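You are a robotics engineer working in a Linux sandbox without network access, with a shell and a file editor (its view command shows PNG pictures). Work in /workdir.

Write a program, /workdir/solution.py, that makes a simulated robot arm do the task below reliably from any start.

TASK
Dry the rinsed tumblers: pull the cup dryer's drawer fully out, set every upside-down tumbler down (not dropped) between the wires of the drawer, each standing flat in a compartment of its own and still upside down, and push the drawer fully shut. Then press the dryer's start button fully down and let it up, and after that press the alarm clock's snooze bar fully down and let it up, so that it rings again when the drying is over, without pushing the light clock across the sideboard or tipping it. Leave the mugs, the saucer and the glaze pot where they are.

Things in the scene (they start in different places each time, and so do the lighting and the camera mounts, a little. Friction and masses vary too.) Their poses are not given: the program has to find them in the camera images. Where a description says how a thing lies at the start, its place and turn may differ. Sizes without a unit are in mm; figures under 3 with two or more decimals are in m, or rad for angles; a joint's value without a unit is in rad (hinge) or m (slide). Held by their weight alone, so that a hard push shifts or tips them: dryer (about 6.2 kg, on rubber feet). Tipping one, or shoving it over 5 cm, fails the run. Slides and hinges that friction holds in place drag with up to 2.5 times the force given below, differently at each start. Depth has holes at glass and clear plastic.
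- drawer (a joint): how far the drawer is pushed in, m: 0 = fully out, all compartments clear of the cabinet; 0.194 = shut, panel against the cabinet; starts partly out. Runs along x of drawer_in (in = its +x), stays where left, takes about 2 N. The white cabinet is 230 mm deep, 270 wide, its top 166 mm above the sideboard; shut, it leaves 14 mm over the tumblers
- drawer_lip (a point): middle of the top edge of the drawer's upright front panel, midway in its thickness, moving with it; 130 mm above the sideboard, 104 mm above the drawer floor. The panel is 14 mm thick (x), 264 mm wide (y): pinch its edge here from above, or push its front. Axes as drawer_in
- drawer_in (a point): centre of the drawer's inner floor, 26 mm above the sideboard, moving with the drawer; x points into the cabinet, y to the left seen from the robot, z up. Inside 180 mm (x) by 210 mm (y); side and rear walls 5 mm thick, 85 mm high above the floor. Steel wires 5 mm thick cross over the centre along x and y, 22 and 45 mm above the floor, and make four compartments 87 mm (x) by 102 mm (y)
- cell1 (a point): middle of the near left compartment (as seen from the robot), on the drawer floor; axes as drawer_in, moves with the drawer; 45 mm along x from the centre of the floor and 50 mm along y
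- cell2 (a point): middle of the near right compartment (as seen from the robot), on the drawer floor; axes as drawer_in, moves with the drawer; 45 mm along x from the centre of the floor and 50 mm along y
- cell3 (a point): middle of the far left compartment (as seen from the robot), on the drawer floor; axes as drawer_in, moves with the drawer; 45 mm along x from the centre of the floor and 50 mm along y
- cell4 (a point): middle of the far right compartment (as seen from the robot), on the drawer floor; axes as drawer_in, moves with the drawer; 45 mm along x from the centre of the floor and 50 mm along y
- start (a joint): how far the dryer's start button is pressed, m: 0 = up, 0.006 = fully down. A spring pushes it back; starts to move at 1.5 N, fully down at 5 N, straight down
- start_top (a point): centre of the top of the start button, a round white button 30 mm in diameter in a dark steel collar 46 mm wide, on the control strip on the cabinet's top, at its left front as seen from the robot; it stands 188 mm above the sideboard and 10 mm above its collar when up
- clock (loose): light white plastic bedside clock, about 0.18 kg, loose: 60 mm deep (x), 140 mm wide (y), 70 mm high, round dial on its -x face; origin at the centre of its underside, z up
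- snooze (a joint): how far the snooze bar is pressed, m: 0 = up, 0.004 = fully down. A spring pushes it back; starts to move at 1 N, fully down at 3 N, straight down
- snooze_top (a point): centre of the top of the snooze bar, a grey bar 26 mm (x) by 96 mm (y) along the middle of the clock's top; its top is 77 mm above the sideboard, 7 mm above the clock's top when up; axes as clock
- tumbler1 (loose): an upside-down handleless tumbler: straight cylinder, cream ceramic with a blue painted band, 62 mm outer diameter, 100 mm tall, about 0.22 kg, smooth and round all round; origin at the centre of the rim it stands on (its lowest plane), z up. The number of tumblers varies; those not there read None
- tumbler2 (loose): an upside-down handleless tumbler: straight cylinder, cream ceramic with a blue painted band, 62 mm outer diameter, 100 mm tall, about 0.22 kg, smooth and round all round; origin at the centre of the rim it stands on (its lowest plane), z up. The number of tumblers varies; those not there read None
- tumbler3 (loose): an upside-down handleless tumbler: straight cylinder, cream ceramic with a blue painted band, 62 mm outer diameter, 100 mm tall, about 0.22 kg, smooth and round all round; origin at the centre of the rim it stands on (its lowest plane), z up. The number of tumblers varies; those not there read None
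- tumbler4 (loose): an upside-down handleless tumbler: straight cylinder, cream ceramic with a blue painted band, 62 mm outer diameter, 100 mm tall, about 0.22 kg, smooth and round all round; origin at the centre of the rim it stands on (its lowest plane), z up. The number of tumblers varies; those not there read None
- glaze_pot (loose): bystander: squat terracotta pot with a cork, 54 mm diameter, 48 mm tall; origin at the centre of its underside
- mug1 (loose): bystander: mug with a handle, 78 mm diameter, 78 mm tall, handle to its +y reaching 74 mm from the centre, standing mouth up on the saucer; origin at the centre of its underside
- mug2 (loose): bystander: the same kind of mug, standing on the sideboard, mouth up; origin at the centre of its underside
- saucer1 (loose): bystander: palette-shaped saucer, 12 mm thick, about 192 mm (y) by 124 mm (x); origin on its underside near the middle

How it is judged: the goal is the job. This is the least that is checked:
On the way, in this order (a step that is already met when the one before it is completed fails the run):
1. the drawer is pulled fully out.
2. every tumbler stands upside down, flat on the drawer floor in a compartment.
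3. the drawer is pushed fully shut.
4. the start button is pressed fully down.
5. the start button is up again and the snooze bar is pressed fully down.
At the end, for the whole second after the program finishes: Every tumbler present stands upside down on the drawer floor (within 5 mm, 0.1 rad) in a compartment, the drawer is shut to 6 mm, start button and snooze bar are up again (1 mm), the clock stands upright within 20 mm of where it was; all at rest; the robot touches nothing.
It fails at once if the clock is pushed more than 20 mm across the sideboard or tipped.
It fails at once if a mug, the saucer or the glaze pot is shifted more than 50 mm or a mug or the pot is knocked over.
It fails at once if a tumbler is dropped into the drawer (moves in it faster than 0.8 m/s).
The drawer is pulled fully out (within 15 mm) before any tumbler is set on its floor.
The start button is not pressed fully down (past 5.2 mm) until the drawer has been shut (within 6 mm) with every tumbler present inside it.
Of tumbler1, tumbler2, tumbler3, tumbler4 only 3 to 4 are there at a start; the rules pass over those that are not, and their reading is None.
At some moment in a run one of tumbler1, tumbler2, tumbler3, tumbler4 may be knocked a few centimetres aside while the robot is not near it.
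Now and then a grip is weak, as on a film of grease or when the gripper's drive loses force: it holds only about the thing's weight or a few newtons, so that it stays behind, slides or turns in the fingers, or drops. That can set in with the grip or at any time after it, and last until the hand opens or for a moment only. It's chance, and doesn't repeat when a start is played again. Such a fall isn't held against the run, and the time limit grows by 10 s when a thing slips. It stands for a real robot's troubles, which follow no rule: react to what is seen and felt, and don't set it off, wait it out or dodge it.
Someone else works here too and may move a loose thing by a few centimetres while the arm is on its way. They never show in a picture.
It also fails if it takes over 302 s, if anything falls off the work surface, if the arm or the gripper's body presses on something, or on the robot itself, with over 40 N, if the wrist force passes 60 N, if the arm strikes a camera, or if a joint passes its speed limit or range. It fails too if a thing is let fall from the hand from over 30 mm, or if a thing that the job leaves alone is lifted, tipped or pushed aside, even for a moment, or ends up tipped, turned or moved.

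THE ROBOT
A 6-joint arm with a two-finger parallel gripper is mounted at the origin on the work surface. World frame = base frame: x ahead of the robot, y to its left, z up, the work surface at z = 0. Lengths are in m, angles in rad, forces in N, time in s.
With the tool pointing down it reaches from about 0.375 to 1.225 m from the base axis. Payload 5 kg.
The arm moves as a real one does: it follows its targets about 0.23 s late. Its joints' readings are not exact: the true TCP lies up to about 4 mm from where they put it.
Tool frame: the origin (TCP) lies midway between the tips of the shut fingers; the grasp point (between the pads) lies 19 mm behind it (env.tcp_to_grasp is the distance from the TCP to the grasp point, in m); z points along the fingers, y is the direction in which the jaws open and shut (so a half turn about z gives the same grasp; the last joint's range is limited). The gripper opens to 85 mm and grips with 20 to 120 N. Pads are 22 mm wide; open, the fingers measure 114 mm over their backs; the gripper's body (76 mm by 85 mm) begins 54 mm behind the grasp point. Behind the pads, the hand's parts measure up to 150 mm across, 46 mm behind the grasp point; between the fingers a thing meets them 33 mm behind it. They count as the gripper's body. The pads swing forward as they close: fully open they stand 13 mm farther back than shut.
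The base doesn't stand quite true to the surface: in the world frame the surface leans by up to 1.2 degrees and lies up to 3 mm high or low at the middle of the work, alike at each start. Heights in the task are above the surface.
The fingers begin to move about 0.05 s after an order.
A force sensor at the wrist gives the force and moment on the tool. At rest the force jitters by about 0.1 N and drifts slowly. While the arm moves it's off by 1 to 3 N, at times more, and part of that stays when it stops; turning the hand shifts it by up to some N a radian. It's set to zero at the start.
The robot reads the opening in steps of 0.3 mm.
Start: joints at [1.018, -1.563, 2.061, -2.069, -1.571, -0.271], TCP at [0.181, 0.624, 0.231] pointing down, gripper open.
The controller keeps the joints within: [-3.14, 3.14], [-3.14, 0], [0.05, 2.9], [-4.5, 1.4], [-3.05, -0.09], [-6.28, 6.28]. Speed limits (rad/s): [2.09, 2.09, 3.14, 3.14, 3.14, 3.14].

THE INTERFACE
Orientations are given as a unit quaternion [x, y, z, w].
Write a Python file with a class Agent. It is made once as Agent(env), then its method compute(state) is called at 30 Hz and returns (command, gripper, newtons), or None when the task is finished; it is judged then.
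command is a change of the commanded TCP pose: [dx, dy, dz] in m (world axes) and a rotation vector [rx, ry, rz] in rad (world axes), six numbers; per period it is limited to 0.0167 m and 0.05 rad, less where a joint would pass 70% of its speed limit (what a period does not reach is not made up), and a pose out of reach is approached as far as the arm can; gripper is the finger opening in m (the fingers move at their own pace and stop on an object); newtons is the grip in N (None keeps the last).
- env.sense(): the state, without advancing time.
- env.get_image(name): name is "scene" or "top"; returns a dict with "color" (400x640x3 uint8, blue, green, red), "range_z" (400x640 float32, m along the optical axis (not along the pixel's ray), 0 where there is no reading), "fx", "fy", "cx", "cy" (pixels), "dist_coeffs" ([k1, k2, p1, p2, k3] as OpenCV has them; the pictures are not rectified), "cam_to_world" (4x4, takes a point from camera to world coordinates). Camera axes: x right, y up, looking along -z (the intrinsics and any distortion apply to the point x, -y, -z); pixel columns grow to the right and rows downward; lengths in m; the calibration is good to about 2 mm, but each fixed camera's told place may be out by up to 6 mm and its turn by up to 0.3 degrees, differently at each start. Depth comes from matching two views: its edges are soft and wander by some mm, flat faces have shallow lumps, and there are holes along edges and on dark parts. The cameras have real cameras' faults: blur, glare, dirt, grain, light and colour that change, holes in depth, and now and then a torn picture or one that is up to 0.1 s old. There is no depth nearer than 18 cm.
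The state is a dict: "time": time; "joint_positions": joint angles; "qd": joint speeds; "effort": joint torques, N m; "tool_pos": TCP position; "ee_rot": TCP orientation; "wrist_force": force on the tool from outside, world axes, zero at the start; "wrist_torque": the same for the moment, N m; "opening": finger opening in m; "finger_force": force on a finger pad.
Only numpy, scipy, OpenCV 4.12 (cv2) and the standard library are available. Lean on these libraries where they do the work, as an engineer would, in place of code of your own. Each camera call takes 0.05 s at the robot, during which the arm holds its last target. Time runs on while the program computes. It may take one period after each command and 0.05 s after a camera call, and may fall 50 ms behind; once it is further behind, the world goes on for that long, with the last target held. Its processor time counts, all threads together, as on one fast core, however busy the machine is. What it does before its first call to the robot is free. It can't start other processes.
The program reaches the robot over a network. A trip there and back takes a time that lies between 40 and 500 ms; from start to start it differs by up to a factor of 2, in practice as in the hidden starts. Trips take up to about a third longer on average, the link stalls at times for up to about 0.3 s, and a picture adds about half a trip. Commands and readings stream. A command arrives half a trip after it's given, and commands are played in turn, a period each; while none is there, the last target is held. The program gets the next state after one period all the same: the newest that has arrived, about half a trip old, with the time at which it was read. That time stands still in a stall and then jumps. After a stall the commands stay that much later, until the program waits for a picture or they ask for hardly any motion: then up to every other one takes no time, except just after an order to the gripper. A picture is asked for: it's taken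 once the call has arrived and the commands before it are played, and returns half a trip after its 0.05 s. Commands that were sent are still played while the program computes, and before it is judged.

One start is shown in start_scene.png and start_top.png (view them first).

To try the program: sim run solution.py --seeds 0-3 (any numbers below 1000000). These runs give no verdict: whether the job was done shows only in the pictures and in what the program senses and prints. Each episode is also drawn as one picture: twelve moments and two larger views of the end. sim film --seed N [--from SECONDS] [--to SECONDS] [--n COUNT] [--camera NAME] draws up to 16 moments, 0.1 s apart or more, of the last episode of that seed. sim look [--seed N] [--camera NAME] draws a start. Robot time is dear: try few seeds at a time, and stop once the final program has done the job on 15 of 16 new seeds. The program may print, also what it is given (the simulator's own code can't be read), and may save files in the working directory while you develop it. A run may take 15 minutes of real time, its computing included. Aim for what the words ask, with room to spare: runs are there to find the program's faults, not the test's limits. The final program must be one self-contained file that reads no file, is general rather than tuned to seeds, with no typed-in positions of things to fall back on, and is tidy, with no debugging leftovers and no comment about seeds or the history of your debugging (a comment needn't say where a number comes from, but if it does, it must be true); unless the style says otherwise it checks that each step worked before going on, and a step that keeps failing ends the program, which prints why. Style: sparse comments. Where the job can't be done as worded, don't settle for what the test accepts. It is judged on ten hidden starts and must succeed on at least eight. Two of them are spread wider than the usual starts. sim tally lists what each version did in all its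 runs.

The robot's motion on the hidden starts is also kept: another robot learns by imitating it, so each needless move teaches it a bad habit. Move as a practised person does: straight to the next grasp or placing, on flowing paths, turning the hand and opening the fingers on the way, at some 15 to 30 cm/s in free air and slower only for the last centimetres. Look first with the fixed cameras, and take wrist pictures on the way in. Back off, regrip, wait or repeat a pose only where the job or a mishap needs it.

View /workdir/start_scene.png

View /workdir/start_top.png

```bash
cd /workdir; ls -la; sim --help; sim run --help; sim look --help; sim film --help; python3 -c "import cv2,scipy,numpy;print(cv2.__version__,scipy.__version__,numpy.__version__)"; nproc; python3 -c "import matplotlib"
```

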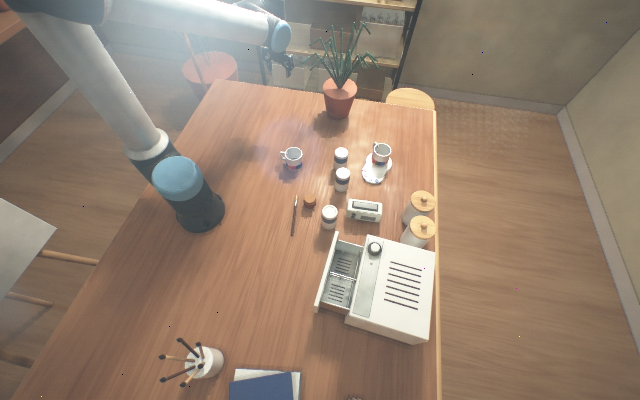

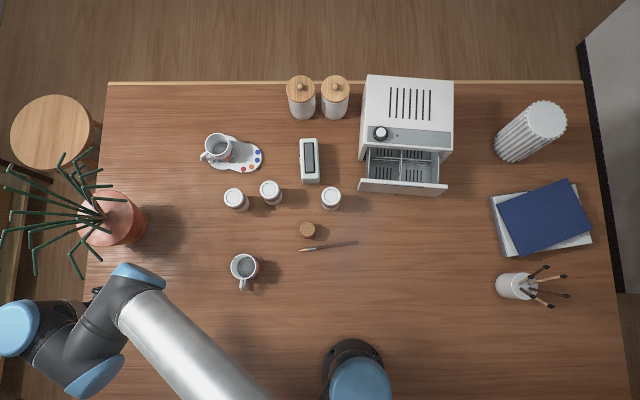

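```text
total 704
drwxr-xr-x  3 agent agent   4096 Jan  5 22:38 .
drwxr-xr-x 23 root  root    4096 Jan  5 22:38 ..
drwxr-xr-x  2 agent agent   4096 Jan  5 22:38 pics
-rw-r--r--  1 agent agent 342786 Jan  1  1970 start_scene.png
-rw-r--r--  1 agent agent 362556 Jan  1  1970 start_top.png
usage: sim [-h] {run,look,film,tally} ...

positional arguments:
  {run,look,film,tally}

options:
  -h, --help            show this help message and exit
usage: sim run [-h] [--seeds SEEDS] [--film] program

positional arguments:
  program

options:
  -h, --help     show this help message and exit
  --seeds SEEDS
  --film
usage: sim look [-h] [--seed SEED] [--camera CAMERA]

options:
  -h, --help       show this help message and exit
  --seed SEED
  --camera CAMERA
usage: sim film [-h] [--seed SEED] [--from START] [--to STOP] [--n N]
                [--camera CAMERA]

options:
  -h, --help       show this help message and exit
  --seed SEED
  --from START
  --to STOP
  --n N
  --camera CAMERA
4.12.0 1.16.1 2.3.5
4
Traceback (most recent call last):
  File "<string>", line 1, in <module>
    import matplotlib
ModuleNotFoundError: No module named 'matplotlib'
```

```bash
cd /workdir; mkdir -p data; cat > grab.py <<'E'
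import numpy as np, pickle, glob, time
class Agent:
    def __init__(s, env):
        s.env=env
    def compute(s, st):
        e=s.env
        d={'st':st,'top':[],'scene':[]}
        for i in range(4):
            for c in ('top','scene'):
                d[c].append(e.get_image(c)); print(c,e.sense()['time'])
        print(st, e.tcp_to_grasp, [a for a in dir(e) if a[0]!='_'])
        n='data/g_%d.pkl'%time.time_ns()
        print(n)
        pickle.dump(d,open(n,'wb'))
        return None
E
sim run grab.py --seeds 0-1; ls data pics
```

```text
seed 0: ran (2.97 s)
  peaks (forces smoothed over 0.04 s; joint_speed as a share of its limit): {'wrist_N': 0.03, 'joint_speed': 0.0}
  printed:
    top 0.1583
    scene 0.375
    top 0.5833
    scene 0.8
    top 1.0083
    scene 1.2083
    top 1.4167
    scene 1.6167
    {'time': 0.0, 'joint_positions': array([ 1.01799216, -1.563304  ,  2.06121483, -2.068797  , -1.57079978,
           -0.27102045]), 'qd': array([ 4.00245259e-04, -4.72058808e-04, -4.24606529e-04, -6.72615682e-04,
           -1.94574387e-04,  9.65486418e-05]), 'effort': array([-5.33113691e-01, -4.17098706e+01, -4.15042938e+01, -4.13190033e+00,
           -1.54480495e-02,  4.64528990e-03]), 'tool_pos': array([0.18076653, 0.62436957, 0.23133908]), 'ee_rot': array([ 7.99396476e-01,  6.00803855e-01,  4.24576527e-05, -1.47855430e-05]), 'wrist_force': array([0., 0., 0.]), 'wrist_torque': array([-8.38386177e-05, -1.17963614e-03,  7.13574167e-04]), 'finger_force': 0.0, 'opening': 0.08552599999999999} 0.0187 ['PlanningError', 'get_image', 'sense', 'tcp_to_grasp']
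    data/g_1799188737367576065.pkl
seed 1: ran (3.31 s)
  peaks (forces smoothed over 0.04 s; joint_speed as a share of its limit): {'wrist_N': 0.03, 'joint_speed': 0.0}
  printed:
    top 0.1833
    scene 0.4417
    top 0.7
    scene 0.9333
    top 1.1833
    scene 1.4333
    top 1.7083
    scene 1.925
    {'time': 0.0, 'joint_positions': array([ 1.0180017 , -1.56329526,  2.06120153, -2.0688065 , -1.57079708,
           -0.27099523]), 'qd': array([-3.49447567e-04,  5.64223496e-05, -2.64709973e-04, -2.66535680e-04,
            1.89158674e-03,  1.04248882e-03]), 'effort': array([-5.30566413e-01, -4.17252740e+01, -4.14984800e+01, -4.13015588e+00,
           -2.46768406e-03,  1.08854261e-02]), 'tool_pos': array([0.18076552, 0.62438079, 0.23134301]), 'ee_rot': array([ 7.99401188e-01,  6.00797585e-01,  4.85073286e-05, -1.86038836e-05]), 'wrist_force': array([0., 0., 0.]), 'wrist_torque': array([0.01367265, 0.00911458, 0.00515201]), 'finger_force': 0.0, 'opening': 0.08552599999999999} 0.0187 ['PlanningError', 'get_image', 'sense', 'tcp_to_grasp']
    data/g_1799188737578888706.pkl
2 run
data:
g_1799188737367576065.pkl
g_1799188737578888706.pkl

pics:
```

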